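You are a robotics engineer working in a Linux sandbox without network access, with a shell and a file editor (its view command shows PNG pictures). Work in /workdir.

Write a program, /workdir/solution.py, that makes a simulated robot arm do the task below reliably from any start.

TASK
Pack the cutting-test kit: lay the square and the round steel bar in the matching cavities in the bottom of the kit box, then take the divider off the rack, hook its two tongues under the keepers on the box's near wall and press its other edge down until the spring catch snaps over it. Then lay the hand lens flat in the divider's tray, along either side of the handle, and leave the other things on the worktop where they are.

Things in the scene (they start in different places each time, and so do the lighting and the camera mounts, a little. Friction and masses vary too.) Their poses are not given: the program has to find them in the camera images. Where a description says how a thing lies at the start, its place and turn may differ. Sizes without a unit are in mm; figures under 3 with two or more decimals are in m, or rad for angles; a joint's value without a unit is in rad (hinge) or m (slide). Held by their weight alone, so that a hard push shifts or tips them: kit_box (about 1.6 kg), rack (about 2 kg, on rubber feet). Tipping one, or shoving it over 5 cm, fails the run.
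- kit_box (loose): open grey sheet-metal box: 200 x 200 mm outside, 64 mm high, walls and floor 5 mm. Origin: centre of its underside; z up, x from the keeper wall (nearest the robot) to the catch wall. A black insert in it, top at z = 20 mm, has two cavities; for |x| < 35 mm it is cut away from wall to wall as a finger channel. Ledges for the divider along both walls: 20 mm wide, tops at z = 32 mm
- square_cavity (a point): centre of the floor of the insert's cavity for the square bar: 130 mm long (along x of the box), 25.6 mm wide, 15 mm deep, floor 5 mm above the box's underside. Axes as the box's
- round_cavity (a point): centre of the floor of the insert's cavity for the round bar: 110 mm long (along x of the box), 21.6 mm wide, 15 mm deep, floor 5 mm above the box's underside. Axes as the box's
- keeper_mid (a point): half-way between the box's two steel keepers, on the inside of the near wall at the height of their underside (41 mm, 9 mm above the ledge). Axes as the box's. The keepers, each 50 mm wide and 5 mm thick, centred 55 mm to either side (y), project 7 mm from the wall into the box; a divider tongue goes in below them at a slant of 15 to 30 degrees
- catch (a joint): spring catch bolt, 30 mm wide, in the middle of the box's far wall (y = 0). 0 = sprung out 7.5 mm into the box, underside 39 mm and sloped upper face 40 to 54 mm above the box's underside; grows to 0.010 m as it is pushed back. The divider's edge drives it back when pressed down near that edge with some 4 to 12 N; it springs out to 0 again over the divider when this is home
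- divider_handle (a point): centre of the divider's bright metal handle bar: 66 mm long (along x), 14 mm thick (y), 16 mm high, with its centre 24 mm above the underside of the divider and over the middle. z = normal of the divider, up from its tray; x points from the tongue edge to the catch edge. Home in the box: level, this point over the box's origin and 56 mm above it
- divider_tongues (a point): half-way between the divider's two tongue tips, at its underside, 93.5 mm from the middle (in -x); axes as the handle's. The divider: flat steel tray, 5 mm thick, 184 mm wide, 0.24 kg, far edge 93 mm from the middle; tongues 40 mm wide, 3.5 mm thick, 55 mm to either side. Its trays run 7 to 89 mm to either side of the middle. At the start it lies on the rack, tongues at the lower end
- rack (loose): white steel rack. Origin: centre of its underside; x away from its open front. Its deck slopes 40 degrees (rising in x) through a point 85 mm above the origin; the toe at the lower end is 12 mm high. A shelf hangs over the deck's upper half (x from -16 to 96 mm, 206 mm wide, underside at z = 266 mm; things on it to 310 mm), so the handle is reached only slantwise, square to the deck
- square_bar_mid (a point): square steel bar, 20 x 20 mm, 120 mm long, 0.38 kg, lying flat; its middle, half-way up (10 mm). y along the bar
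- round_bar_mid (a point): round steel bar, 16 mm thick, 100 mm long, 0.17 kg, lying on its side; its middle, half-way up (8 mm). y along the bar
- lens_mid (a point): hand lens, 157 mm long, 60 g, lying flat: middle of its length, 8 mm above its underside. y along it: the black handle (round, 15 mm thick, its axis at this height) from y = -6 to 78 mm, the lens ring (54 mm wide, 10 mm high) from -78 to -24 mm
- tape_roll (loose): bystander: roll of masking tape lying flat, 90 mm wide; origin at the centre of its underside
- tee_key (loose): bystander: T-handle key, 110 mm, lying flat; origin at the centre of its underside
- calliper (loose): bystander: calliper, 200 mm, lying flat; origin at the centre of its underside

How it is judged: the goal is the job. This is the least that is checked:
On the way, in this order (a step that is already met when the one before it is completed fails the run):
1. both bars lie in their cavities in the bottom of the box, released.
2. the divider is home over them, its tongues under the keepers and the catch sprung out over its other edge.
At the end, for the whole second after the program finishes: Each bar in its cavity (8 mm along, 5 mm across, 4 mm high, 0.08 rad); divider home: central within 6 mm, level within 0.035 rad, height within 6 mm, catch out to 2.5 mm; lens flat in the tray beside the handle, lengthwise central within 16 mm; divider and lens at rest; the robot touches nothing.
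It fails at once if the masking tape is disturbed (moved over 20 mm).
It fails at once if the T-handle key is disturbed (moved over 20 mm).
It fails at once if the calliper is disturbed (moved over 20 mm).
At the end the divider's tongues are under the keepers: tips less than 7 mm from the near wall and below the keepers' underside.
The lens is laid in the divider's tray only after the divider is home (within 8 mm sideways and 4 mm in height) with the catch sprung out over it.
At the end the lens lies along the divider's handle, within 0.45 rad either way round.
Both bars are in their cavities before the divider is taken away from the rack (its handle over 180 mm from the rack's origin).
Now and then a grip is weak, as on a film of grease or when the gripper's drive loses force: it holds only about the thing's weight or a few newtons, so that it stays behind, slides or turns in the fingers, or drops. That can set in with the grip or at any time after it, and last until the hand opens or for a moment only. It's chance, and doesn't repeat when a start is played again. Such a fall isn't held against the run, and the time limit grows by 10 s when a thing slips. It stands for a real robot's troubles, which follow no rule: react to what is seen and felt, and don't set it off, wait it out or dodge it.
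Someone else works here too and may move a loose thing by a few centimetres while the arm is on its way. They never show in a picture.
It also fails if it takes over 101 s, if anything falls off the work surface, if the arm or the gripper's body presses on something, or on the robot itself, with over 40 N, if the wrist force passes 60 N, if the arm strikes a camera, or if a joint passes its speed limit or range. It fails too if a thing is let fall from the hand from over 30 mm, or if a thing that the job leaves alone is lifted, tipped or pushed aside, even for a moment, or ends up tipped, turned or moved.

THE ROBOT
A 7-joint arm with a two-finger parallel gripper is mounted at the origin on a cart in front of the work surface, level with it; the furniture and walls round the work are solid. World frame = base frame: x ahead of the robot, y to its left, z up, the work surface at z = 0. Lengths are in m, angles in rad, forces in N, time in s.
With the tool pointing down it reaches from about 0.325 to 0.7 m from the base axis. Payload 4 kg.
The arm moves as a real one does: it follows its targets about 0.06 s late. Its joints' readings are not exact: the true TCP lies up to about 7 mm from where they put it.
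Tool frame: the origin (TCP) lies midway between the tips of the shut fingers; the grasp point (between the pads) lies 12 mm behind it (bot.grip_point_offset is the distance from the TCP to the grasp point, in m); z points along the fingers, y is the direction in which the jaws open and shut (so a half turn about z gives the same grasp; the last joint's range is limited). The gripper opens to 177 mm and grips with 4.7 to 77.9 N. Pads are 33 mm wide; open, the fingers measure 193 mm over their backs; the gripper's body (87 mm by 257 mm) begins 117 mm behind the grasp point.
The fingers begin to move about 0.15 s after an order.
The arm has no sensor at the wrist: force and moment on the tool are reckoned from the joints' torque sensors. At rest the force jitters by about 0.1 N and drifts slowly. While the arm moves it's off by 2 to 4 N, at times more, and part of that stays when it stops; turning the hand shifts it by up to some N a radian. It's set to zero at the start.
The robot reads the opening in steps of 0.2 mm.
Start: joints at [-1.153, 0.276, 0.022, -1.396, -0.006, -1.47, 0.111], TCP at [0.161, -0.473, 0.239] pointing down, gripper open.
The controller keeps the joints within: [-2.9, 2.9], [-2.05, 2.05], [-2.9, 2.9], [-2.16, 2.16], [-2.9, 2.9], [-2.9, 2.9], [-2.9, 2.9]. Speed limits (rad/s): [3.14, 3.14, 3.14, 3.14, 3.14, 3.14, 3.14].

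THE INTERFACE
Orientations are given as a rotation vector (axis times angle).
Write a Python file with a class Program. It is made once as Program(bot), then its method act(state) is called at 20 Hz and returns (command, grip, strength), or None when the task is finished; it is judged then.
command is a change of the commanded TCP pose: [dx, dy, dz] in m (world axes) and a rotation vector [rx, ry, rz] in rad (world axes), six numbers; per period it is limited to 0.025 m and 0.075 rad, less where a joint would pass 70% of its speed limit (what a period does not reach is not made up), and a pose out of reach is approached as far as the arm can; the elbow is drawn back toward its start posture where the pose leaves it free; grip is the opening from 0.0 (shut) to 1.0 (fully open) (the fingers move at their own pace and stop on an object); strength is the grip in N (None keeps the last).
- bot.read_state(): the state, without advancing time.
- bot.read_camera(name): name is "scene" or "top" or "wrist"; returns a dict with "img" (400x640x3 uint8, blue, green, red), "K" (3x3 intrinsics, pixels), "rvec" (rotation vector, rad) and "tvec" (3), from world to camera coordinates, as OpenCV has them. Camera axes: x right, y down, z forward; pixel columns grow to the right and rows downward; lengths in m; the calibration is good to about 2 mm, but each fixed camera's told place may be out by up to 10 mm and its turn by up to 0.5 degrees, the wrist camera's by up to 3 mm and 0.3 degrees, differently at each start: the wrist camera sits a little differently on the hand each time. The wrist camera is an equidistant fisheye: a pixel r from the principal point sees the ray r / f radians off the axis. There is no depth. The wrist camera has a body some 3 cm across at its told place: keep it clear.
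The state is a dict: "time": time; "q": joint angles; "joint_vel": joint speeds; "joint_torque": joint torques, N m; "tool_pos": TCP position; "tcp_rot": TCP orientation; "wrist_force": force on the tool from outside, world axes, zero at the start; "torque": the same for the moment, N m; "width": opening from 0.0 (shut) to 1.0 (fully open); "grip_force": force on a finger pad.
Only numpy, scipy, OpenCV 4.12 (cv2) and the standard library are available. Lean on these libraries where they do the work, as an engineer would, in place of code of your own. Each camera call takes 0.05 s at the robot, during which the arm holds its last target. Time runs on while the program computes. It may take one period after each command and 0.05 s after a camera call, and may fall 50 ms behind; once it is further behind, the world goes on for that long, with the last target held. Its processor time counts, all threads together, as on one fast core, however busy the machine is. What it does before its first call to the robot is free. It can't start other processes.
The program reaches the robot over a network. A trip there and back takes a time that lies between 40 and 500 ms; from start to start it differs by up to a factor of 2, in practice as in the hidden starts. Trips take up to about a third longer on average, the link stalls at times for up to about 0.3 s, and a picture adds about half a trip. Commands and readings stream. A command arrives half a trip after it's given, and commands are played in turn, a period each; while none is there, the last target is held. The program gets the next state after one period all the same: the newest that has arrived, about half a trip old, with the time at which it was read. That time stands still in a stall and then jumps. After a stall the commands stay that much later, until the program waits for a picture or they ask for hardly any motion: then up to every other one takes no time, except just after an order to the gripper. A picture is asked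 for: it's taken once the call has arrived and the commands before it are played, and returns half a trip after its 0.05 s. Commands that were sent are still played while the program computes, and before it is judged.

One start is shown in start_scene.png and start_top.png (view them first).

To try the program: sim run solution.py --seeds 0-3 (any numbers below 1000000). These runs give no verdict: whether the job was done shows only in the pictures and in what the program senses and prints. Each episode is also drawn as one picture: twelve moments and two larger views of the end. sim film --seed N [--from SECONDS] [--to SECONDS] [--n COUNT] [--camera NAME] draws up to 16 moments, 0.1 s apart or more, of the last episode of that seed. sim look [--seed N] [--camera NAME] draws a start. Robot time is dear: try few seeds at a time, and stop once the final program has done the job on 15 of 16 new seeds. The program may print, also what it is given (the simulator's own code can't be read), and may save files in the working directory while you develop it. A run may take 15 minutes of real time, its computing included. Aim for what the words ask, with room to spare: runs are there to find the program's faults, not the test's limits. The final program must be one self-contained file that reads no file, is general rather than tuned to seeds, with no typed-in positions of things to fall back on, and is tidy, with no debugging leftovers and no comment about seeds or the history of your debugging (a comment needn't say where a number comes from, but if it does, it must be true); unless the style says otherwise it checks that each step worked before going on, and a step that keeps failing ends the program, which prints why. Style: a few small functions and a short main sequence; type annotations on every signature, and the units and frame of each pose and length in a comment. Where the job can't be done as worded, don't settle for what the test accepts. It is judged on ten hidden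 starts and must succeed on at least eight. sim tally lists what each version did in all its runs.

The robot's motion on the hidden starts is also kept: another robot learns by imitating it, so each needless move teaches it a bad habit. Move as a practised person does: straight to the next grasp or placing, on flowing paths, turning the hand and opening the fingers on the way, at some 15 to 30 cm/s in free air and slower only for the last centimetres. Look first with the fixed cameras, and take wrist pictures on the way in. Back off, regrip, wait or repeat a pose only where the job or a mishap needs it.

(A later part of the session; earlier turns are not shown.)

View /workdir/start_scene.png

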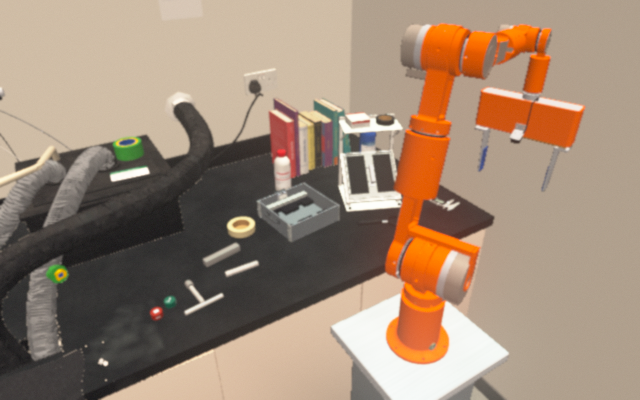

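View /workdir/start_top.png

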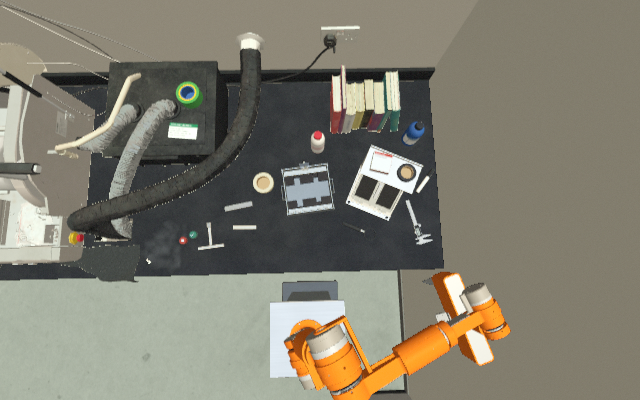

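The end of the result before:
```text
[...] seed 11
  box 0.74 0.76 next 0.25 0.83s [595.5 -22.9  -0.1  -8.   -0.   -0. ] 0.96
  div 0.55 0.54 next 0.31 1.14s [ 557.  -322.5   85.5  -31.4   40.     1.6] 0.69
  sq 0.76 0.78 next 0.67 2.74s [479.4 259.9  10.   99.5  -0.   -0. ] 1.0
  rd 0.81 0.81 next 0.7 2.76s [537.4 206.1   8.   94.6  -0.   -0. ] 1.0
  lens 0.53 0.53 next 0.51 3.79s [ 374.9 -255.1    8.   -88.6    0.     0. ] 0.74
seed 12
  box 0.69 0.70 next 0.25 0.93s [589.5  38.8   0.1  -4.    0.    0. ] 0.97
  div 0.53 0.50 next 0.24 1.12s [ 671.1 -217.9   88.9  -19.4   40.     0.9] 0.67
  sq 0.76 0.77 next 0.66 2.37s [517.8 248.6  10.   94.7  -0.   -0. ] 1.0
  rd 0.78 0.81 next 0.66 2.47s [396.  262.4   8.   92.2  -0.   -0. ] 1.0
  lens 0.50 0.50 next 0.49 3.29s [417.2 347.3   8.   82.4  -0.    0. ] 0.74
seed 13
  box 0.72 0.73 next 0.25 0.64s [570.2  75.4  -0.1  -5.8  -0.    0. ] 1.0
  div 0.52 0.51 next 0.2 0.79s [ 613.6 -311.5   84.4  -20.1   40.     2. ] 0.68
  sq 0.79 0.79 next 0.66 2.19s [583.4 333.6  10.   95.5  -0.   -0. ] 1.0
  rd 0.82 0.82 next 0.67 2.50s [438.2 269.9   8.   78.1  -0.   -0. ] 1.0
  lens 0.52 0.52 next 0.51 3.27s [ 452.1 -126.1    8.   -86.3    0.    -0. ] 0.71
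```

```bash
cd /workdir; cat > solution.py <<'E'
"""Pack the cutting-test kit: two bars into the box, the divider over them, the lens on top.

Lengths are in mm, angles in degrees and forces in N; metres and radians appear only at the
robot's interface. A pose is a 4x4 matrix, in the world frame unless its comment says otherwise.
Frames: the box's is the task's. A bar's is at its middle, x along it. The divider's is at the
middle of its underside, x towards the catch edge. The lens's is at its middle, x towards the
ring. The hand's is at the TCP, x towards the wrist camera, y across the jaws, z up the fingers.
"""
from __future__ import annotations

from itertools import product
from typing import Any, Callable, Generator, Iterable, NamedTuple, Sequence

import cv2
import numpy as np
from numpy.linalg import inv, norm
from scipy.interpolate import interp1d
from scipy.ndimage import convolve1d
from scipy.spatial.transform import Rotation

cv2.setNumThreads(1)

Array = np.ndarray
Command = tuple[Array, float, float]
Steps = Generator[Command, None, Any]
Leg = tuple[Array, float]         # hand pose to go to, speed in mm/s
Model = Callable[[Array], Array]  # eye point -> Nx2x3 edge pieces, bright side on their left

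PERIOD = 0.05                     # s
FAST, NEAR, SLOW = 270.0, 130.0, 45.0  # mm/s: free air, close to things, last centimetres
TURN_RATE = 80.0                  # degrees/s
FULL_OPENING, OPENING = 177.0, 36.0    # mm between the pads: at most, and round a thing
MARGIN = 18.0                     # mm of room wanted between the hand and the furniture
SLANT = 21.0                      # degrees at which the tongues go under the keepers
TRIES = 5


class Mishap(Exception):
    """A step did not work and has to be tried again."""


# ---------------------------------------------------------------- poses

def pose(x: float = 0, y: float = 0, z: float = 0,
         yaw: float = 0, pitch: float = 0, roll: float = 0) -> Array:
    """Pose from mm and degrees; a positive pitch raises the x axis."""
    out = np.eye(4)
    out[:3, :3] = Rotation.from_euler("ZYX", (yaw, -pitch, roll), degrees=True).as_matrix()
    out[:3, 3] = x, y, z
    return out


def coords(frame: Array) -> Array:
    """The six arguments of pose() that give this frame."""
    turn = Rotation.from_matrix(frame[:3, :3]).as_euler("ZYX", degrees=True)
    return np.r_[frame[:3, 3], turn * (1, -1, 1)]


def rigid(shift: Array, rotvec: Array) -> Array:
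    """Pose from a shift in mm and a rotation vector in rad."""
    out = np.eye(4)
    out[:3, :3] = cv2.Rodrigues(np.asarray(rotvec, float))[0]
    out[:3, 3] = np.ravel(shift)
    return out


def apply(frame: Array, points: Any) -> Array:
    """Points given in a frame (mm), expressed in that frame's parent."""
    return np.asarray(points) @ frame[:3, :3].T + frame[:3, 3]


def grid(xs: Iterable[float], ys: Iterable[float], zs: Iterable[float]) -> Array:
    """All points with these coordinates, Nx3."""
    return np.array(list(product(xs, ys, zs)), float)


# ---------------------------------------------------------------- edge models (mm, own frame)

def line(a: Any, b: Any, count: int = 0, trim: float = 2.0) -> Array:
    """The edge from a to b in pieces (6 mm long unless counted), less its ends."""
    length = norm(np.subtract(b, a))
    share = np.linspace(trim / length, 1 - trim / length, (count or round(length / 6)) + 1)
    points = np.add(a, share[:, None] * np.subtract(b, a))
    return np.stack([points[:-1], points[1:]], axis=1)


def sides(corners: Sequence[Any]) -> Iterable[tuple[Any, Any]]:
    """The sides of a closed polygon."""
    return zip(corners, [*corners[1:], corners[0]])


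def outline(corners: Sequence[Any], trim: float = 2.0) -> Array:
    """The edges of a closed polygon."""
    return np.vstack([line(a, b, trim=trim) for a, b in sides(corners)])


RIM = outline([(99.3, -99.3, 64), (99.3, 99.3, 64), (-99.3, 99.3, 64), (-99.3, -99.3, 64)], 20)
LEDGES = np.vstack([line((75, 95, 32), (75, -95, 32)), line((-75, -95, 32), (-75, 95, 32))])
MATS = np.vstack([outline([(-67.6, a, 5.3), (-67.6, b, 5.3), (83.3, b, 5.3), (83.3, a, 5.3)])
                  for a, b in ((15, 83.5), (-83.5, -15))])
PAD = np.vstack([line(a, b, trim=4) for a, b in (  # left pad of the open hand, hand frame
    ((-14.3, 88.1, 4.5), (14.8, 88.1, 4.5)), ((-14.3, 88.1, 76.6), (-14.3, 88.1, 4.5)),
    ((14.8, 91.3, 76.6), (-14.3, 91.3, 76.6)), ((14.8, 91.3, 4.5), (14.8, 91.3, 76.6)))])
PADS = np.vstack([PAD, PAD[:, ::-1] * (1, -1, 1)])


def box_edges(eye: Array) -> Array:
    """The rim, the ledges, and the floor's outline at the foot or top of the insert's walls."""
    far = [(35, -95), (35, -52.8), (55, -52.8), (55, -31.2), (35, -31.2),
           (35, 29.2), (65, 29.2), (65, 54.8), (35, 54.8), (35, 95)]
    edges = [RIM, LEDGES]
    for a, b in sides(far + [(-x, y) for x, y in far[::-1]]):
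        faces_eye = (b[0] - a[0]) * (eye[1] - a[1]) > (b[1] - a[1]) * (eye[0] - a[0])
        z = 5 if faces_eye else 20
        edges.append(line((*a, z), (*b, z)))
    return np.vstack(edges)


def bar_edges(eye: Array, length: float, width: float, is_round: bool) -> Array:
    """A bar's silhouette; its ends count as much as its sides, to tell the bars apart."""
    h, r = length / 2, width / 2
    front, back, left, right = np.where([eye[0] > h, eye[0] < -h, eye[1] > r, eye[1] < -r], -r, r)
    facing, trim = np.eye(4), 3.0
    if is_round:
        facing, trim, left, right = pose(roll=np.degrees(np.arctan2(-eye[1], eye[2]))), 5.0, 0, 0
    return apply(facing, np.vstack([
        line((-h, -r, right), (h, -r, right), 10), line((h, -r, front), (h, r, front), 6, trim),
        line((h, r, left), (-h, r, left), 10), line((-h, r, back), (-h, -r, back), 6, trim)]))


class Thing(NamedTuple):
    name: str
    edges: Model | None
    size: tuple[float, float]  # mm, along its x and y
    width: float = 0           # mm between the pads when held
    strength: float = 0        # N of grip
    hold: Array = np.eye(4)    # hand pose for holding it, in its own frame
    home: Array = np.eye(4)    # where it belongs, in the box frame


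BOX = Thing("box", box_edges, (200, 200))
SQUARE = Thing("square bar", lambda eye: bar_edges(eye, 120, 20, False), (120, 20), 20, 30,
               pose(z=-7), pose(0, 42, 15))
ROUND = Thing("round bar", lambda eye: bar_edges(eye, 100, 16, True), (100, 16), 16, 30,
              pose(z=-6), pose(0, -42, 13))
DIVIDER = Thing("divider", lambda eye: MATS, (187, 184), 14, 70, pose(z=11), pose(z=32))
LENS = Thing("lens", None, (157, 54), 15, 25, pose(x=-9, z=-6), pose(0, 48, 45))


# ---------------------------------------------------------------- vision

def sample(image: Array, pixels: Array, how: int = cv2.INTER_LINEAR) -> Array:
    """The image's values at an HxWx2 array of pixels; zero outside it."""
    return cv2.remap(image, pixels.astype(np.float32), None, how)


class View:
    """One picture with its camera's pose, and a mask of what the hand does not hide."""

    def __init__(self, shot: dict[str, Any], fisheye: bool) -> None:
        self.colour, self.fisheye = shot["img"], fisheye
        self.focal, self.centre = shot["K"][0, 0], shot["K"][:2, 2]  # pixels
        self.pose = inv(rigid(1000 * np.ravel(shot["tvec"]), shot["rvec"]))
        self.grey = cv2.cvtColor(self.colour, cv2.COLOR_BGR2GRAY).astype(np.float32)
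        self.light = 255 * (self.grey / 255) ** 2.2  # linear, so that blur does not shift edges
        self.free = np.ones(self.grey.shape, np.uint8)

    def project(self, frame: Array, points: Array) -> Array:
        """Pixels of points given in a frame (mm)."""
        p = apply(inv(self.pose) @ frame, points)
        r = np.hypot(p[..., :1], p[..., 1:2]) + 1e-9
        scale = np.arctan2(r, p[..., 2:]) / r if self.fisheye else 1 / p[..., 2:]
        return p[..., :2] * scale * self.focal + self.centre

    def eye(self, frame: Array) -> Array:
        """The camera's place in a frame, mm."""
        return apply(inv(frame), self.pose[:3, 3])

    def hide(self, frame: Array, points: Array) -> None:
        """Mask the convex body that has these points (mm, in the frame)."""
        hull = cv2.convexHull(self.project(frame, points).astype(np.int32))
        cv2.fillConvexPoly(self.free, hull, 0)

    def plan(self, centre: Array, half: int, step: float) -> tuple[Array, Array]:
        """Grey values and mask on a level square: 2 * half + 1 cells of step mm each way."""
        axis = step * np.arange(-half, half + 1)
        pixels = self.project(pose(*centre), np.dstack([*np.meshgrid(axis, axis),
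                                                        np.zeros((axis.size, axis.size))]))
        return sample(self.grey, pixels), sample(self.free, pixels, cv2.INTER_NEAREST)


def search(view: View, thing: Thing, guess: Array, radius: float, yaws: Array) -> list[Array]:
    """Shift the guess level (up to radius mm) and turn it until its edges meet the picture's.

    Returns the best pose for each yaw, best first.
    """
    eye, centre = view.pose[:3, 3], guess[:3, 3]
    step = max(norm(eye - centre) / view.focal, 2.0)
    border, reach = int(0.8 * thing.size[0] / step), int(radius / step)
    image, free = view.plan(centre, border + reach, step)
    gx, gy = (cv2.Sobel(image, -1, *order) / 8 for order in ((1, 0), (0, 1)))
    weight = cv2.erode(free, np.ones((3, 3))) / (np.hypot(gx, gy) + 10)
    gx, gy = gx * weight, gy * weight
    found = []
    for yaw in yaws:
        turned = pose(*centre, yaw) @ pose(*-centre) @ guess
        edges = thing.edges(view.eye(turned))
        rays = apply(turned, edges[::1 + len(edges) // 80]) - eye
        ends = (eye - centre + rays * (centre[2] - eye[2]) / rays[..., 2:])[..., :2] / step
        along = ends[:, 1] - ends[:, 0]
        along /= norm(along, axis=1, keepdims=True)
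        cells = np.clip(ends.mean(axis=1).round().astype(int) + border, 0, 2 * border)
        score = np.zeros((2 * reach + 1,) * 2, np.float32)
        for (i, j), (tx, ty) in zip(cells.tolist(), along.tolist()):
            window = np.s_[j:j + 2 * reach + 1, i:i + 2 * reach + 1]
            score += cv2.addWeighted(gx[window], -ty, gy[window], tx, 0)
        _, best, _, cell = cv2.minMaxLoc(score)
        found.append((best, pose(*step * (np.array(cell) - reach)) @ turned))
    return [frame for _, frame in sorted(found, key=lambda entry: -entry[0])]


def measure(view: View, frame: Array, edges: Array, reach: int) -> tuple[Array, ...]:
    """Per edge piece: its normal, the pixels from it to the picture's edge, found?, in view?"""
    ends = view.project(frame, edges)
    along = ends[:, 1] - ends[:, 0]
    normal = along[:, ::-1] * (1, -1) / (norm(along, axis=1, keepdims=True) + 1e-9)
    across = ends.mean(axis=1)[:, None] + np.arange(-reach - 2, reach + 3)[:, None] * normal[:, None]
    profile = sum(sample(view.light, across + k / 3 * along[:, None], cv2.INTER_CUBIC)
                  for k in (-1, 0, 1)) / 3
    slope = profile[:, 2:] - profile[:, :-2]
    peak = slope[:, 1:-1].argmax(axis=1)
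    a, b, c = (slope[np.arange(len(peak)), peak + k] for k in range(3))
    offset = peak - reach + (c - a) / (2 * np.maximum(2 * b - a - c, 1e-6))
    visible = sample(view.free, across, cv2.INTER_NEAREST).all(axis=1)
    return normal, offset, visible & (b > 8) & (b >= a) & (b >= c), visible


def fit(view: View, model: Model, guess: Array, slack: Sequence[float],
        reaches: Sequence[int] = (6, 3, 2)) -> tuple[Array, float]:
    """Refine a pose on the picture's edges; also returns the share of the model that they bear out.

    The slack is the guess's expected error along (mm) and about (degrees) its own x, y and z.
    """
    scale = np.r_[slack[:3], np.radians(slack[3:])]

    def moved(x: Array) -> Array:
        return guess @ rigid(*np.split(x * scale, 2))

    x = np.zeros(6)
    for reach in reaches:
        edges = model(view.eye(moved(x)))
        normal, offset, found, _ = measure(view, moved(x), edges, reach)
        middles = edges[found].mean(axis=1)
        base = view.project(moved(x), middles)
        jacobian = np.stack([((view.project(moved(x + d), middles) - base) * normal[found]).sum(1)
                             for d in 0.01 * np.eye(6)], axis=1) / 0.01
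        change = np.zeros(6)
        for sigma in reach * np.array([1, 0.5, 0.3, 0.2, 0.2]):  # reweighted, to shed outliers
            weighted = jacobian.T / (sigma ** 2 + (offset[found] - jacobian @ change) ** 2)
            change = np.linalg.solve(weighted @ jacobian + np.eye(6), weighted @ offset[found] - x)
        x += change
    _, offset, found, visible = measure(view, moved(x), model(view.eye(moved(x))), 2)
    enough = min(len(visible) * 0.8, 40)
    return moved(x), np.sum(found & (abs(offset) < 1.2)) / max(visible.sum(), enough)


def find(view: View, thing: Thing, guesses: Sequence[Array], radius: float, turn: float,
         tilt: float = 0.15) -> tuple[Array, float]:
    """Best pose within radius mm and turn degrees of any guess, and its support from 0 to 1."""
    if thing is LENS:
        return max((find_lens(view, guess, radius) for guess in guesses), key=lambda r: r[1])
    starts = [start for guess in guesses
              for start in search(view, thing, guess, radius, np.arange(-turn, turn + 1, 5))[:2]]
    rise = 3 + 3 * tilt if view.fisheye else 0.5
    slack = (8, 8, rise, tilt if thing is DIVIDER else 0.1, tilt, 4)
    reaches = (8, 5, 3, 2) if view.fisheye else (2, 2)
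    return max((fit(view, thing.edges, start, slack, reaches) for start in starts),
               key=lambda result: result[1])


def find_lens(view: View, guess: Array, radius: float) -> tuple[Array, float]:
    """The lens is black on black: find its bright ferrule, then the faint stripe of its handle."""
    centre = guess[:3, 3]
    step = max(norm(view.pose[:3, 3] - centre) / view.focal / 2, 0.7)
    half = int((radius + 30) / step)
    image, free = view.plan(centre, half, step)
    ground = float(np.percentile(image[free > 0], 25)) if free.any() else 0.0
    bright = np.uint8(image > ground + 0.4 * (255 - ground)) & free
    stripe = grid(np.arange(-74, 0, 3), np.arange(-13, 14), [0]).reshape(-1, 27, 3) - (15, 0, 0)
    best = guess, 0.0
    for contour in cv2.findContours(bright, cv2.RETR_LIST, cv2.CHAIN_APPROX_NONE)[0]:
        cell, (a, b), angle = cv2.minAreaRect(contour)
        if not (12 < step * max(a, b) < 25 and 3 < step * min(a, b) < 14):
            continue
        place = centre + step * np.r_[np.subtract(cell, half), 0]
        for side, yaw in product((0, 180), np.arange(-24, 25, 2)):
            ferrule = pose(*place, angle + 90 * (a < b) + side + yaw)
            values = sample(view.grey, view.project(ferrule, stripe))
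            profile = np.median(values, axis=0)
            plain = np.mean(abs(values - np.median(values)) < 30) > 0.9
            contrast = plain * np.std(profile + profile[::-1]) - np.std(profile - profile[::-1])
            if contrast / 4 > best[1]:
                best = ferrule @ pose(x=-15), contrast / 4
    return best[0], min(best[1], 1.0)


# ---------------------------------------------------------------- paths

# Points on the gripper's body, the wrist camera, the wrist and the fingertips (mm, hand frame).
HAND = np.vstack([grid((-44, 0, 44), np.linspace(-129, 129, 9), np.linspace(128, 235, 5)),
                  grid((70, 98), (-5, 33), (205, 245)), grid((-45, 45), (-45, 45), (280, 340)),
                  grid((-17, 17), (-26, 26), (0,))])
SHOULDER, WRIST, FOLDED = (0, 0, 234), (0, 0, 389), 420.0  # mm: world, hand frame, least apart


def crowding(hands: Sequence[Array], points: Array, rack: Array, box: Array | None) -> float:
    """How far (mm) hand-frame points cut into the MARGIN round rack and box, summed over poses.

    Folding the elbow to its stop counts too.
    """
    solids = [(rack, (40, 0, 288), (56, 103, 22)), (rack, (92, 0, 133), (10, 103, 133)),
              (rack @ pose(z=85, pitch=40), (-5, 0, -45), (105, 103, 50))]
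    if box is not None:
        solids.append((box, (15, 0, 32), (117, 115, 32)))
    world = np.array([apply(hand, points) for hand in hands])
    gaps = [MARGIN - FOLDED + norm([apply(hand, WRIST) - SHOULDER for hand in hands], axis=1)]
    for frame, centre, half in solids:  # mm, in that frame
        gaps.append((abs(apply(inv(frame), world) - centre) - half).max(axis=2).min(axis=1))
    return float(np.maximum(MARGIN - np.array(gaps), 0).sum())


def roomiest(options: Iterable[Any], cost: Callable[[Any], float]) -> Any:
    """The first option that costs nothing, or else the cheapest."""
    tried = []
    for option in options:
        tried.append((cost(option), option))
        if tried[-1][0] == 0:
            break
    return min(tried, key=lambda entry: entry[0])[1]


def trajectory(start: Array, legs: Sequence[Leg]) -> Array:
    """The hand's coords() for each period: straight legs, with corners, start and stop rounded."""
    knots = np.array([coords(start)] + [coords(goal) for goal, _ in legs])
    spans = np.diff(knots, axis=0)
    lasts = np.maximum(norm(spans[:, :3], axis=1) / [speed for _, speed in legs],
                       norm(spans[:, 3:], axis=1) / TURN_RATE)
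    times = np.r_[0, np.cumsum(lasts + 1e-6)]
    window = np.hanning(11)[1:-1]
    clock = np.clip(np.arange(-4 * PERIOD, times[-1] + 5 * PERIOD, PERIOD), 0, times[-1])
    path = interp1d(times, knots, axis=0)(clock)
    return convolve1d(path, window / window.sum(), axis=0, mode="nearest")[1:]


def on_ledge(x: float, z: float, slant: float, y: float = 0) -> Array:
    """The divider's pose in the box frame, with its tongue tips at (x, y, z) mm."""
    return pose(x, y, z, pitch=slant) @ pose(x=93.5)


# ---------------------------------------------------------------- the robot

class Arm:
    """Moves, grips and takes pictures. Its generators yield one command a period."""

    def __init__(self, bot: Any) -> None:
        self.bot, self.state, self.stalled = bot, bot.read_state(), False
        self.target = pose(161.3, -473.2, 238.7, -71.17)  # commanded hand pose at the start
        self.opening, self.strength = FULL_OPENING, 30.0
        self.load: Thing | None = None
        # The wrist camera's pose in the hand frame: as told, and as its view of the pads has it.
        view = View(bot.read_camera("wrist"), True)
        blue, _, red = cv2.split(view.colour.astype(np.float32))
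        view.light = 2 * np.clip(blue - red, 0, 70)
        hand, _ = fit(view, lambda eye: PADS, self.hand, (2, 2, 2, 0.1, 0.1, 0.15), (8, 4, 2))
        self.told_mount, self.mount = inv(self.hand) @ view.pose, inv(hand) @ view.pose

    @property
    def hand(self) -> Array:
        """The hand's pose as last read."""
        return rigid(1000 * self.state["tool_pos"], self.state["tcp_rot"]) @ pose(roll=180)

    @property
    def gap(self) -> float:
        """The opening as last read, mm."""
        return FULL_OPENING * self.state["width"]

    def command(self, goal: Array) -> Command:
        """The command that shifts the target to this hand pose."""
        shift = (goal[:3, 3] - self.target[:3, 3]) / 1000
        turn = Rotation.from_matrix(goal[:3, :3] @ self.target[:3, :3].T).as_rotvec()
        self.target = goal
        return np.r_[shift, turn], self.opening / FULL_OPENING, self.strength

    def wait(self, seconds: float, until: Callable[[], bool] = lambda: False) -> Steps:
        """Hold still for so long, or until the condition is met."""
        for _ in range(round(seconds / PERIOD)):
            if until():
                return
            yield self.command(self.target)

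    def move(self, *legs: Leg, limit: float = 14.0, feel: bool = True) -> Steps:
        """Follow the legs; returns False if the force changed by over limit N and stopped it.

        A move that feels its way waits out stalls of the link, as it would be blind in them.
        """
        calm = self.state["wrist_force"]
        for point in trajectory(self.target, legs):
            yield from self.wait(1.0, lambda: not (feel and self.stalled))
            self.check_load()
            if norm(self.state["wrist_force"] - calm) > limit:
                yield from self.ease()
                return False
            yield self.command(pose(*point))
        return True

    def ease(self) -> Steps:
        """Take the target back to where the hand is held up, so that it stops pressing."""
        start, end = coords(self.target), coords(self.hand)
        for share in (0.4, 0.8, 1.0):
            yield self.command(pose(*start + share * (end - start)))

    def check_load(self) -> None:
        if self.load and abs(self.gap - self.load.width) > 5:
            name, self.load = self.load.name, None
            raise Mishap(f"the {name} is not in the fingers")

    def grip(self, thing: Thing) -> Steps:
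        self.opening, self.strength = 0.0, thing.strength
        yield from self.wait(1.0, lambda: self.gap < thing.width + 2
                             and self.state["grip_force"] > 0.6 * thing.strength)
        self.load = thing
        self.check_load()

    def release(self) -> Steps:
        self.opening, self.load = OPENING, None
        yield from self.wait(1.0, lambda: self.gap > OPENING - 6)

    def look(self) -> tuple[View, Array]:
        """A wrist picture with the gripper masked, and the hand's pose when it was taken."""
        view = View(self.bot.read_camera("wrist"), True)
        self.state = self.bot.read_state()
        hand = view.pose @ inv(self.told_mount)
        view.pose = hand @ self.mount
        view.free[int(view.centre[1] + 0.31 * view.focal):] = 0
        finger = np.vstack([grid((-17, 17), (-1, 9), (-1,)), grid((-19, 19), (-1, 24), (110,))])
        for side in (1, -1):
            view.hide(hand, (finger + (0, self.gap / 2, 0)) * (1, side, 1))
        error = coords(inv(self.target) @ hand)
        if norm(error[:3]) > 8 or norm(error[3:]) > 2.5:  # a limit cut some commands short
            self.target = hand
        return view, hand


class Program:
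    """The job, one step for each thing."""

    def __init__(self, bot: Any) -> None:
        self.arm = Arm(bot)
        self.where: dict[str, Array] = {}  # each thing's pose, as last known
        self.rack = np.eye(4)
        self.way_out: list[Leg] = []       # legs that take the hand clear of where it is
        self.steps = self.job()

    def act(self, state: dict[str, Any]) -> Command | None:
        self.arm.stalled = state["time"] <= self.arm.state["time"]
        self.arm.state = state
        try:
            return next(self.steps, None)
        except Mishap as reason:
            print(f"Stopped: {reason}")
            return None

    def job(self) -> Steps:
        self.survey()
        yield from self.pack(SQUARE, self.lay)
        yield from self.pack(ROUND, self.lay)
        yield from self.pack(DIVIDER, self.hook)
        yield from self.pack(LENS, self.lay)
        yield from self.arm.move(*self.way_out)
        print("The kit is packed.")

    @property
    def box(self) -> Array:
        return self.where[BOX.name]

    def survey(self) -> None:
        """Find everything roughly with the top camera, within the arm's reach."""
        view = View(self.arm.bot.read_camera("top"), False)
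        for thing, guess, turn in ((BOX, pose(550), 30), (DIVIDER, pose(550, 0, 85, 0, 40), 45),
                                   (SQUARE, pose(550, 0, 10), 90), (ROUND, pose(550, 0, 8), 90),
                                   (LENS, pose(550, 0, 8), 0)):
            rough, _ = find(view, thing, [guess], 400, turn)
            self.where[thing.name], support = find(view, thing, [rough], 25, 5)
            if support < 0.3:
                raise Mishap(f"the top camera does not show the {thing.name}")
        self.note_rack(self.where[DIVIDER.name])

    def note_rack(self, divider: Array) -> None:
        x, y, _, yaw, _, _ = coords(divider)
        self.rack = pose(x, y, 0, yaw)

    def pack(self, thing: Thing, put: Callable[[Thing, Array], Steps]) -> Steps:
        """Pick a thing up and put it home, starting again after a mishap."""
        for _ in range(TRIES):
            try:
                held = yield from self.pick(thing)
                yield from put(thing, held)
                return
            except Mishap as reason:
                print(f"{self.arm.state['time']:.1f} s: {reason}")
                raise
        raise Mishap(f"the {thing.name} could not be packed in {TRIES} tries")

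    def travel(self, goal: Array, held: Array | None = None) -> Steps:
        """Take the way out and go on to a hand pose, bending the path round rack and box."""
        points = HAND
        if self.arm.load:
            x, y = np.divide(self.arm.load.size, 2)
            cargo = grid(np.linspace(-x, x, 5), np.linspace(-y, y, 5), (-8,))
            points = np.vstack([HAND, apply(held, cargo)])
        a, b = coords(self.way_out[-1][0] if self.way_out else self.arm.target), coords(goal)
        bends = sorted(product((0, 40, 80, 130), (0, 30, 70), (0.5, 0.25, 0.75)),
                       key=lambda bend: bend[0] + bend[1])  # mm back, mm up, share of the way
        vias = (a + share * (b - a) + (-back, 0, up, 0, 0, 0) for back, up, share in bends)
        via = roomiest(vias, lambda v: crowding(
            [pose(*p) for p in (*np.linspace(a, v, 7)[1:], *np.linspace(v, b, 7)[1:-1])],
            points, self.rack, self.box))
        legs, self.way_out = [*self.way_out, (pose(*via), FAST), (goal, FAST)], []
        if not (yield from self.arm.move(*legs, limit=25, feel=False)):
            raise Mishap("the hand met something on its way")
        yield from self.arm.wait(PERIOD)

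    def grasp(self, thing: Thing) -> Array:
        """The hand pose for taking a thing from where it lies."""
        x, y, z, yaw, pitch, roll = coords(self.where[thing.name])
        if thing in (SQUARE, ROUND) and np.cos(np.radians(yaw) - np.arctan2(y, x)) < 0:
            yaw, pitch = yaw + 180, -pitch
        self.where[thing.name] = frame = pose(x, y, z, yaw, pitch, roll * (thing is DIVIDER))
        if thing is DIVIDER:
            options = [frame @ thing.hold @ pose(pitch=-less) for less in (0, 3, 6, 9)]
        else:
            options = leaning(frame, thing.hold, thing is not SQUARE)
        return self.roomy(options, 70)

    def roomy(self, hands: Sequence[Array], rise: float) -> Array:
        """The first of these hand poses that has room, both there and rise mm up the fingers."""
        return roomiest(hands, lambda hand: crowding([hand, hand @ pose(z=rise)], HAND[:-4],
                                                     self.rack, None))

    def pick(self, thing: Thing) -> Steps:
        """Look from above a thing and grip it; returns its pose in the hand frame."""
        arm = self.arm
        arm.opening = OPENING
        yield from self.travel(self.grasp(thing) @ pose(z=75))
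        view, _ = arm.look()
        guess = self.where[thing.name]
        if thing is LENS:
            guess = pose(z=self.box[2, 3] + 8 - guess[2, 3]) @ guess
        found, support = find(view, thing, [guess], 70, 25)
        if support < 0.6:
            raise Mishap(f"the {thing.name} is not where it was")
        self.where[thing.name] = found
        if thing is DIVIDER:
            self.note_rack(found)
        hand = self.grasp(thing)
        yield from arm.move((hand @ pose(z=35), NEAR), (hand @ pose(z=12), NEAR), (hand, SLOW))
        yield from arm.grip(thing)
        hand = arm.hand
        if thing is DIVIDER:
            self.way_out = [(arm.target @ pose(z=15), NEAR), (arm.target @ pose(z=55), FAST)]
        else:
            self.way_out = [(pose(z=100 - hand[2, 3]) @ arm.target, FAST)]
        x, _, z, _, pitch, roll = coords(inv(hand) @ self.where[thing.name])
        return pose(x, 0, z, 0, pitch, roll * (thing in (ROUND, LENS)))

    def see_box(self, view: View) -> None:
        found, support = find(view, BOX, [self.box], 60, 15)
        if support < 0.45:
            raise Mishap("the box is not where it was")
        self.where[BOX.name] = found

    def placing(self, thing: Thing, held: Array) -> Array:
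        """The hand pose that has the thing at home, a hair above its rest."""
        home = pose(z=0.5) @ self.box @ thing.home
        return self.roomy(leaning(home, inv(held), thing is ROUND), 90)

    def lay(self, thing: Thing, held: Array) -> Steps:
        """Carry a bar or the lens over its place in the box, look, and lay it down."""
        arm = self.arm
        hand = self.placing(thing, held)
        yield from self.travel(pose(z=95 - hand[2, 3]) @ hand, held)
        view, hand = arm.look()
        if thing is LENS:
            divider, support = find(view, DIVIDER, [self.box @ DIVIDER.home], 60, 15)
            self.where[BOX.name] = divider @ inv(DIVIDER.home)
        else:
            x, y = np.divide(thing.size, 2) + 1
            view.hide(hand @ held, grid((-x, x), (-y, y), (-y, y)))
            self.see_box(view)
        hand = self.placing(thing, held)
        yield from arm.move((pose(z=45) @ hand, NEAR), (pose(z=20) @ hand, NEAR), (hand, SLOW))
        yield from arm.release()
        self.way_out = [(pose(z=90 - hand[2, 3]) @ hand, FAST)]
        view, hand = arm.look()

    def hook(self, thing: Thing, held: Array) -> Steps:
        """Bring the divider in from the side, so that the box shows past it, and fit it."""
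        arm = self.arm

        def hand_at(*tips: float) -> Array:
            return self.box @ on_ledge(*tips) @ inv(held)

        stops = [hand_at(-82 - back, 92, SLANT, side)
                 for side in (-60, 60) for back in (0, 25, 50)]
        yield from self.travel(self.roomy(stops, 0), held)
        view, hand = arm.look()
        divider, support = fit(view, DIVIDER.edges, hand @ held, (5, 1, 5, 0.3, 5, 0.3))
        held = inv(hand) @ divider
        view.hide(divider, grid((-96, 0, 96), (-95, 95), (0, 12)))
        self.see_box(view)
        if not (yield from arm.move((hand_at(-82, 78, SLANT), NEAR), (hand_at(-82, 44, SLANT), 70),
                                    (hand_at(-82, 33, SLANT), SLOW), (hand_at(-93.5, 33, SLANT), SLOW))):
            raise Mishap("the tongues did not go under the keepers")
        yield from arm.move(*[(hand_at(-93.5, 32.5, slant), SLOW) for slant in (14, 7, 0)],
                            (hand_at(-93.5, 28, -1), 20), limit=32)
        yield from arm.wait(0.2)
        yield from arm.ease()
        yield from arm.release()
        self.way_out = [(pose(z=45) @ arm.target, FAST)]
        view, hand = arm.look()


def leaning(frame: Array, hold: Array, may_lean: bool) -> list[Array]:
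    """Hand poses for a thing at this pose: upright first, then leaning about its round axis."""
    leans = (0, -5, 5, -10, 10, -15, 15, -20, 20) if may_lean else (0,)
    return [pose(z=0.25 * abs(lean)) @ frame @ pose(roll=lean) @ hold for lean in leans]
E
cat > t1.py <<'E'
from solution import *
import solution as S,pickle,glob,time
np.set_printoptions(precision=1,suppress=True,linewidth=170)
class Bot:
    def __init__(s,d): s.d=d
    def read_state(s): return s.d['st']
    def read_camera(s,n): return s.d[n]
f0=S.find
def f(v,t,*a,**k):
    t0=time.process_time(); r=f0(v,t,*a,**k); 
    print('   ',t.name,coords(r[0]),round(r[1],2),round(time.process_time()-t0,3)) if a[1]<100 else print('      t',round(time.process_time()-t0,3),end='')
    return r
S.find=f
for fn in sorted(glob.glob('d/s*.pk')):
    p=Program(Bot(pickle.load(open(fn,'rb')))); print(fn,coords(p.arm.mount)-coords(p.arm.told_mount)); p.survey()
E
OMP_NUM_THREADS=1 python3 t1.py
```

```text
d/s17208340.pk [ 0.6 -1.  -0.8 -0.1 -0.   0. ]
      t 0.127    box [612.4   8.5   0.1   7.6  -0.2   0. ] 0.88 0.044
      t 0.131    divider [ 646.6 -248.6   88.8  -11.7   40.     1.1] 0.64 0.026
      t 0.141    square bar [435.8 251.6   9.9  92.1  -0.   -0. ] 1.0 0.022
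      t 0.132    round bar [491.  206.7   7.9  83.9  -0.    0. ] 1.0 0.025
      t 0.341    lens [ 423.5 -189.4    8.   -67.4   -0.     0. ] 1.0 0.035
d/s17209002.pk [ 1.2  1.9 -1.1 -0.1  0.1  0. ]
      t 0.121    box [643.9 -31.3   0.5  -8.7  -0.   -0. ] 0.9 0.038
      t 0.109    divider [ 593.8 -305.3   81.1  -15.4   39.8    3.5] 0.65 0.021
      t 0.132    square bar [579.3 234.8   9.9  70.2  -0.   -0. ] 1.0 0.022
      t 0.128    round bar [407.1 265.1   7.9 -80.    0.    0. ] 1.0 0.025
      t 0.297    lens [ 462.8 -226.9    8.   -96.    -0.     0. ] 1.0 0.033
d/s17510524.pk [-0.6  1.1 -1.7 -0.1 -0.   0. ]
      t 0.111    box [588.1 -33.6   0.2   1.4  -0.1  -0. ] 0.86 0.035
      t 0.105    divider [ 590.9 -317.7   86.5  -22.4   39.3   -8. ] 0.63 0.02
      t 0.116    square bar [473.3 239.5  10.  -65.6  -0.    0. ] 1.0 0.02
      t 0.111    round bar [569.1 281.5   7.9  83.3  -0.   -0. ] 1.0 0.02
      t 0.163    lens [ 423.1 -214.2    8.   -78.    -0.     0. ] 1.0 0.035
d/s17510765.pk [ 1.7  1.5 -0.1  0.1 -0.1  0. ]
      t 0.123    box [580.3  20.6   0.6  -7.1   0.1  -0. ] 0.92 0.037
      t 0.104    divider [ 619.7 -241.6   77.5  -20.3   40.     0.2] 0.63 0.02
      t 0.11    square bar [597.4 247.    9.9 -86.    0.    0. ] 1.0 0.016
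      t 0.109    round bar [409.4 217.8   8.   62.   -0.   -0. ] 1.0 0.018
      t 0.179    lens [ 467.2 -187.     8.   -82.    -0.     0. ] 1.0 0.027
d/s17512519.pk [-2.7  1.8  0.6  0.1 -0.1  0. ]
      t 0.115    box [621.9  20.4   0.2  -4.   -0.2  -0.1] 0.94 0.041
      t 0.116    divider [ 582.6 -291.1   81.5  -25.7   39.9    3.7] 0.57 0.021
      t 0.133    square bar [514.6 227.8   9.9 -68.6  -0.    0. ] 1.0 0.023
      t 0.134    round bar [379.6 331.    7.9  68.7  -0.   -0. ] 1.0 0.021
      t 0.24    lens [ 416.3 -132.3    8.   -74.    -0.     0. ] 1.0 0.033
d/s17512908.pk [-1.2  0.9  1.7 -0.2 -0.   0. ]
      t 0.112    box [648.9  21.7   0.3  -7.6  -0.2  -0.1] 1.0 0.035
      t 0.103    divider [ 588.3 -314.    88.1  -22.1   39.7   -5. ] 0.67 0.018
      t 0.11    square bar [425.5 256.1   9.9  74.6  -0.    0. ] 1.0 0.017
      t 0.115    round bar [545.4 309.    7.9 -93.7   0.    0. ] 1.0 0.022
      t 0.201    lens [ 407.9 -132.9    8.   -72.    -0.     0. ] 1.0 0.028
d/s17524543.pk [-0.5  0.1 -1.3 -0.1 -0.1  0.1]
      t 0.124    box [573.8  40.6   0.5  -4.4  -0.1  -0.1] 0.94 0.039
      t 0.11    divider [ 651.2 -292.1   86.5   -3.2   39.9    2.1] 0.64 0.023
      t 0.113    square bar [444.1 274.6   9.9  85.2  -0.   -0. ] 1.0 0.023
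      t 0.133    round bar [550.1 245.6   7.9 -76.5   0.   -0. ] 1.0 0.023
      t 0.13    lens [ 430.7 -197.6    8.   -92.    -0.     0. ] 1.0 0.031
d/s17524980.pk [-0.3  1.8 -2.6 -0.1 -0.   0. ]
      t 0.131    box [579.5  -7.3   0.4  -1.9  -0.1  -0.1] 0.91 0.043
      t 0.126    divider [ 606.5 -262.9   93.5  -16.1   39.9    0.8] 0.69 0.021
      t 0.123    square bar [569.  277.5   9.9 -84.2   0.    0. ] 1.0 0.022
      t 0.125    round bar [357.8 299.1   7.9 -79.4   0.   -0. ] 1.0 0.02
      t 0.147    lens [ 427.2 -176.2    8.   -71.4   -0.     0. ] 1.0 0.03
d/s17530403.pk [-0.5  2.2 -1.3  0.  -0.1 -0. ]
      t 0.117    box [649.1 -27.6   0.4   4.5  -0.2   0. ] 0.89 0.041
      t 0.111    divider [ 655.7 -274.1   87.6   -3.4   40.    -1. ] 0.67 0.023
      t 0.117    square bar [586.8 215.9   9.9 -72.9  -0.    0. ] 1.0 0.019
      t 0.118    round bar [462.4 253.2   7.9 -90.8   0.    0. ] 1.0 0.024
      t 0.131    lens [ 464.7 -165.2    8.   -82.    -0.     0. ] 1.0 0.031
d/s17531015.pk [ 0.3  0.1 -1.1  0.1 -0.1  0. ]
      t 0.122    box [623.5  39.9   0.2   4.8  -0.2  -0.1] 0.9 0.044
      t 0.111    divider [ 559.9 -314.8   76.8  -21.8   40.    -2. ] 0.74 0.021
      t 0.12    square bar [485.8 180.8  10.   76.   -0.   -0. ] 1.0 0.021
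      t 0.123    round bar [552.6 245.8   7.9  87.1  -0.   -0. ] 1.0 0.025
      t 0.246    lens [ 394.4 -270.9    8.  -112.6   -0.     0. ] 1.0 0.03
d/s17538247.pk [ 1.1 -0.9  1.2 -0.1 -0.   0. ]
      t 0.121    box [665.3  40.4   0.3  -6.2  -0.2  -0. ] 0.96 0.041
      t 0.118    divider [ 605.8 -312.9   81.1  -11.3   39.9   -2.3] 0.54 0.023
      t 0.123    square bar [398.5 265.7  10.  -69.6   0.    0. ] 1.0 0.018
      t 0.116    round bar [544.  254.9   8.  -70.2  -0.   -0. ] 1.0 0.018
      t 0.066    lens [ 397.7 -239.1    8.   -86.    -0.     0. ] 1.0 0.037
d/s17538285.pk [ 1.8  1.8  0.7  0.1 -0.2  0. ]
      t 0.129    box [595.7 -22.4   0.   -8.1  -0.3  -0.1] 0.9 0.042
      t 0.103    divider [ 539.6 -311.    80.3  -30.6   39.9   -2.8] 0.63 0.02
      t 0.115    square bar [479.4 259.9   9.9 -80.6   0.    0. ] 1.0 0.019
      t 0.115    round bar [537.5 206.    7.9 -85.3   0.    0. ] 1.0 0.021
      t 0.06    lens [ 378.4 -255.9    8.   -98.    -0.     0. ] 1.0 0.031
d/s17543773.pk [-0.5  2.6 -1.8  0.1 -0.1 -0. ]
      t 0.116    box [589.5  38.9   0.8  -4.    0.    0. ] 0.95 0.039
      t 0.112    divider [ 671.2 -217.9   88.2  -19.8   39.9    3.1] 0.7 0.022
      t 0.116    square bar [517.9 248.6   9.9 -85.5   0.    0. ] 1.0 0.019
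      t 0.123    round bar [395.9 262.4   8.   92.2  -0.    0. ] 1.0 0.02
      t 0.182    lens [ 486.1 -168.9    8.   -68.    -0.     0. ] 1.0 0.031
d/s17544572.pk [-1.4  0.8 -2.4  0.  -0.   0. ]
      t 0.109    box [570.2  75.6   0.3  -5.9  -0.2   0. ] 0.94 0.038
      t 0.103    divider [ 613.3 -310.9   87.7  -18.    39.8   -4.4] 0.69 0.018
      t 0.111    square bar [583.4 333.7   9.9 -84.6   0.    0. ] 1.0 0.019
      t 0.133    round bar [438.2 269.9   7.9  78.1  -0.    0. ] 1.0 0.02
      t 0.214    lens [ 456.1 -126.     8.  -100.    -0.     0. ] 1.0 0.029
```

```bash
cd /workdir; python3 - <<'E'
s=open('solution.py').read()
a=s.index("        for thing, guess, turn in ((BOX"); b=s.index("    def note_rack")
s=s[:a]+'''        unshelved = DIVIDER._replace(edges=lambda eye: MATS[MATS[:, 0, 0] < 0])
        for thing, guess, turn in ((BOX, pose(550), 30), (unshelved, pose(550, 0, 85, 0, 40), 42),
                                   (SQUARE, pose(550, 0, 10), 90), (ROUND, pose(550, 0, 8), 90),
                                   (LENS, pose(550, 0, 8), 0)):
            rough, _ = find(view, thing, [guess], 380, turn)
            self.where[thing.name], support = find(view, thing, [rough], 25, 6)
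            if support < 0.5:
                raise Mishap(f"the top camera does not show the {thing.name}")
        self.note_rack(self.where[DIVIDER.name])

'''+s[b:]
s=s.replace("np.arange(-turn, turn + 1, 5)","np.arange(-turn, turn + 1, 6)").replace("70, 25)","70, 24)").replace("60, 15)","60, 18)")
a=s.index("        for side, yaw in product((0, 180)"); b=s.index("    return best[0], min")
s=s[:a]+'''        axis = pose(*place, angle + 90 * (a < b))
        values = sample(view.grey, view.project(axis, STRIPES)).reshape(len(SWINGS), -1, 27)
        profile = np.median(values, axis=1)
        plain = np.mean(abs(values - profile.mean(axis=1)[:, None, None]) < 30, axis=(1, 2)) > 0.9
        mirrored = profile[:, ::-1]
        contrast = (plain * np.std(profile + mirrored, 1) - np.std(profile - mirrored, 1)) / 4
        if contrast.max() > best[1]:
            best = axis @ pose(yaw=SWINGS[contrast.argmax()]) @ pose(x=-15), contrast.max()
'''+s[b:]
s=s.replace('''    stripe = grid(np.arange(-74, 0, 3), np.arange(-13, 14), [0]).reshape(-1, 27, 3) - (15, 0, 0)\n''','')
s=s.replace('''PADS = np.vstack([PAD, PAD[:, ::-1] * (1, -1, 1)])
''','''PADS = np.vstack([PAD, PAD[:, ::-1] * (1, -1, 1)])
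# Strips of points, 27 abreast, where the lens's handle may lie as seen from its ferrule.
SWINGS = np.r_[-24:25:2, 156:205:2]
STRIPES = np.array([apply(pose(yaw=yaw), grid(range(-88, -14, 4), range(-13, 14), (0,)))
                    for yaw in SWINGS])
''')
open('solution.py','w').write(s)
E
OMP_NUM_THREADS=1 python3 t1.py | grep -E "divider|lens"
cat > harness.txt <<'E'

# ---- development harness
import pickle as _pk, time as _tm, os as _os
_find=find
def find(view,thing,guesses,radius,turn,*a,**k):
    r=_find(view,thing,guesses,radius,turn,*a,**k)
    if view.fisheye: print(f"  {_P.arm.state['time']:5.1f} {thing.name:10}",coords(r[0]).round(1),'moved',(coords(r[0])-coords(guesses[0]))[:4].round(1),round(float(r[1]),2))
    return r
np.set_printoptions(suppress=True,linewidth=170)
class _Bot:
    def __init__(s,b): s.b=b; s.pics=[]
    def read_state(s): return s.b.read_state()
    def read_camera(s,n):
        c=s.b.read_camera(n); s.pics.append((n,c,s.b.read_state(),dict(getattr(_P,'where',{})))); return c
_Program=Program
class Program(_Program):
    def __init__(s,bot):
        global _P; _P=s; s.log=[]; s.rec=_Bot(bot); super().__init__(s.rec)
    def act(s,st):
        try: r=super().act(st)
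        except Exception:
            import traceback; print(traceback.format_exc()); r=None
        r=INJECT(s,st,r)
        s.log.append((st,coords(s.arm.target),s.arm.opening,s.arm.load and s.arm.load.name))
        if r is None:
            n=f'/workdir/d/r{int(_tm.time()*10)%1000000}_{_os.getpid()%100}.pk'; print(n)
            _pk.dump(dict(log=s.log,pics=s.rec.pics,mount=s.arm.mount,told=s.arm.told_mount,where=s.where),open(n,'wb'))
        return r
def INJECT(s,st,r): return r
E
cat > go.sh <<'E'
#!/bin/bash
cat solution.py harness.txt $2 > dev.py; sim run dev.py --seeds $1
E
chmod +x go.sh; ./go.sh 0
```

```text
      t 0.097    divider [ 647.  -248.6   86.7  -11.1   40.    -0.5] 0.96 0.019
      t 0.08    lens [ 423.5 -189.4    8.   -67.4   -0.     0. ] 1.0 0.007
      t 0.093    divider [ 617.3 -314.3   86.4  -16.2   39.9    2.6] 1.0 0.023
      t 0.068    lens [ 462.8 -226.9    8.   -96.    -0.     0. ] 1.0 0.008
      t 0.093    divider [ 590.2 -317.4   88.   -24.8   40.     0.5] 0.99 0.021
      t 0.05    lens [ 423.1 -214.2    8.   -78.    -0.     0. ] 1.0 0.007
      t 0.099    divider [ 644.4 -250.3   86.5  -17.    39.3   -8.3] 0.99 0.024
      t 0.062    lens [ 467.7 -186.9    8.   -84.    -0.     0. ] 1.0 0.006
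      t 0.095    divider [ 602.2 -301.7   87.4  -25.7   40.     1.1] 0.9 0.024
      t 0.061    lens [ 416.3 -132.3    8.   -74.    -0.     0. ] 1.0 0.005
      t 0.092    divider [ 588.8 -313.9   85.5  -21.7   39.7   -5.3] 1.0 0.024
      t 0.053    lens [ 407.9 -132.9    8.   -74.    -0.     0. ] 1.0 0.007
      t 0.103    divider [ 651.2 -292.5   86.4   -3.7   39.9    2.4] 0.99 0.022
      t 0.049    lens [ 430.7 -197.6    8.   -92.    -0.     0. ] 1.0 0.008
      t 0.093    divider [ 607.3 -263.5   86.6  -15.4   40.    -1.7] 1.0 0.019
      t 0.048    lens [ 427.2 -176.2    8.   -71.4   -0.     0. ] 1.0 0.007
      t 0.097    divider [ 655.7 -274.    88.2   -3.3   40.    -1.7] 1.0 0.018
      t 0.04    lens [ 826.3 -278.7    8.   -88.    -0.     0. ] 1.0 0.006
      t 0.1    divider [ 596.5 -332.4   85.7  -23.    40.    -0.6] 1.0 0.023
      t 0.063    lens [ 394.4 -270.9    8.  -112.6   -0.     0. ] 1.0 0.008
      t 0.1    divider [ 628.9 -318.3   86.3   -8.7   39.6   -5.9] 0.87 0.021
      t 0.039    lens [ 397.7 -239.1    8.   -86.    -0.     0. ] 1.0 0.006
      t 0.082    divider [ 557.3 -321.8   87.6  -29.7   39.8   -4. ] 1.0 0.02
      t 0.037    lens [ 378.4 -255.9    8.   -98.    -0.     0. ] 1.0 0.006
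      t 0.097    divider [ 671.2 -217.9   89.3  -19.7   40.     1.1] 1.0 0.022
      t 0.066    lens [ 486.1 -168.9    8.   -68.    -0.     0. ] 1.0 0.008
      t 0.079    divider [ 613.5 -311.3   85.9  -20.1   40.     1.4] 1.0 0.018
      t 0.061    lens [ 456.1 -126.     8.  -100.    -0.     0. ] 1.0 0.007
seed 0: ran (38.33 s, 0.24 s of it while the program computed)
  peaks (forces smoothed over 0.04 s; joint_speed as a share of its limit): {'wrist_N': 15.7, 'joint_speed': 0.48}
  printed:
        4.3 square bar [571.8 238.7   7.4  70.8  -0.   -0. ] moved [-7.4  3.9 -2.5  0.6] 1.0
        7.9 box        [642.3 -24.5  -1.7  -7.9   0.   -0. ] moved [-1.7  6.8 -2.1  0.9] 1.0
       12.1 round bar  [400.7 267.2   6.3 100.1  -0.    0. ] moved [-6.4  2.  -1.7  0.1] 1.0
       16.2 box        [642.2 -24.9  -1.   -7.8  -0.1   0.1] moved [-0.1 -0.4  0.7  0.1] 0.94
       20.4 divider    [ 618.1 -312.    85.1  -14.5   40.     1.2] moved [ 0.8  2.3 -1.3  1.7] 1.0
       23.8 box        [642.7 -25.3   1.   -7.6  -0.1   0.2] moved [ 0.5 -0.4  1.9  0.1] 1.0
       30.9 lens       [ 465.1 -224.6    9.   -94.1   -0.     0. ] moved [2.4 2.3 0.  1.9] 1.0
       34.6 divider    [643.8 -24.5  29.8  -8.    0.    0.1] moved [ 1.1  0.9 -3.2 -0.4] 0.96
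    The kit is packed.
    /workdir/d/r184086_51.pk
seed 0 drawn, picture: /workdir/pics/film_17_0.png
1 run
```

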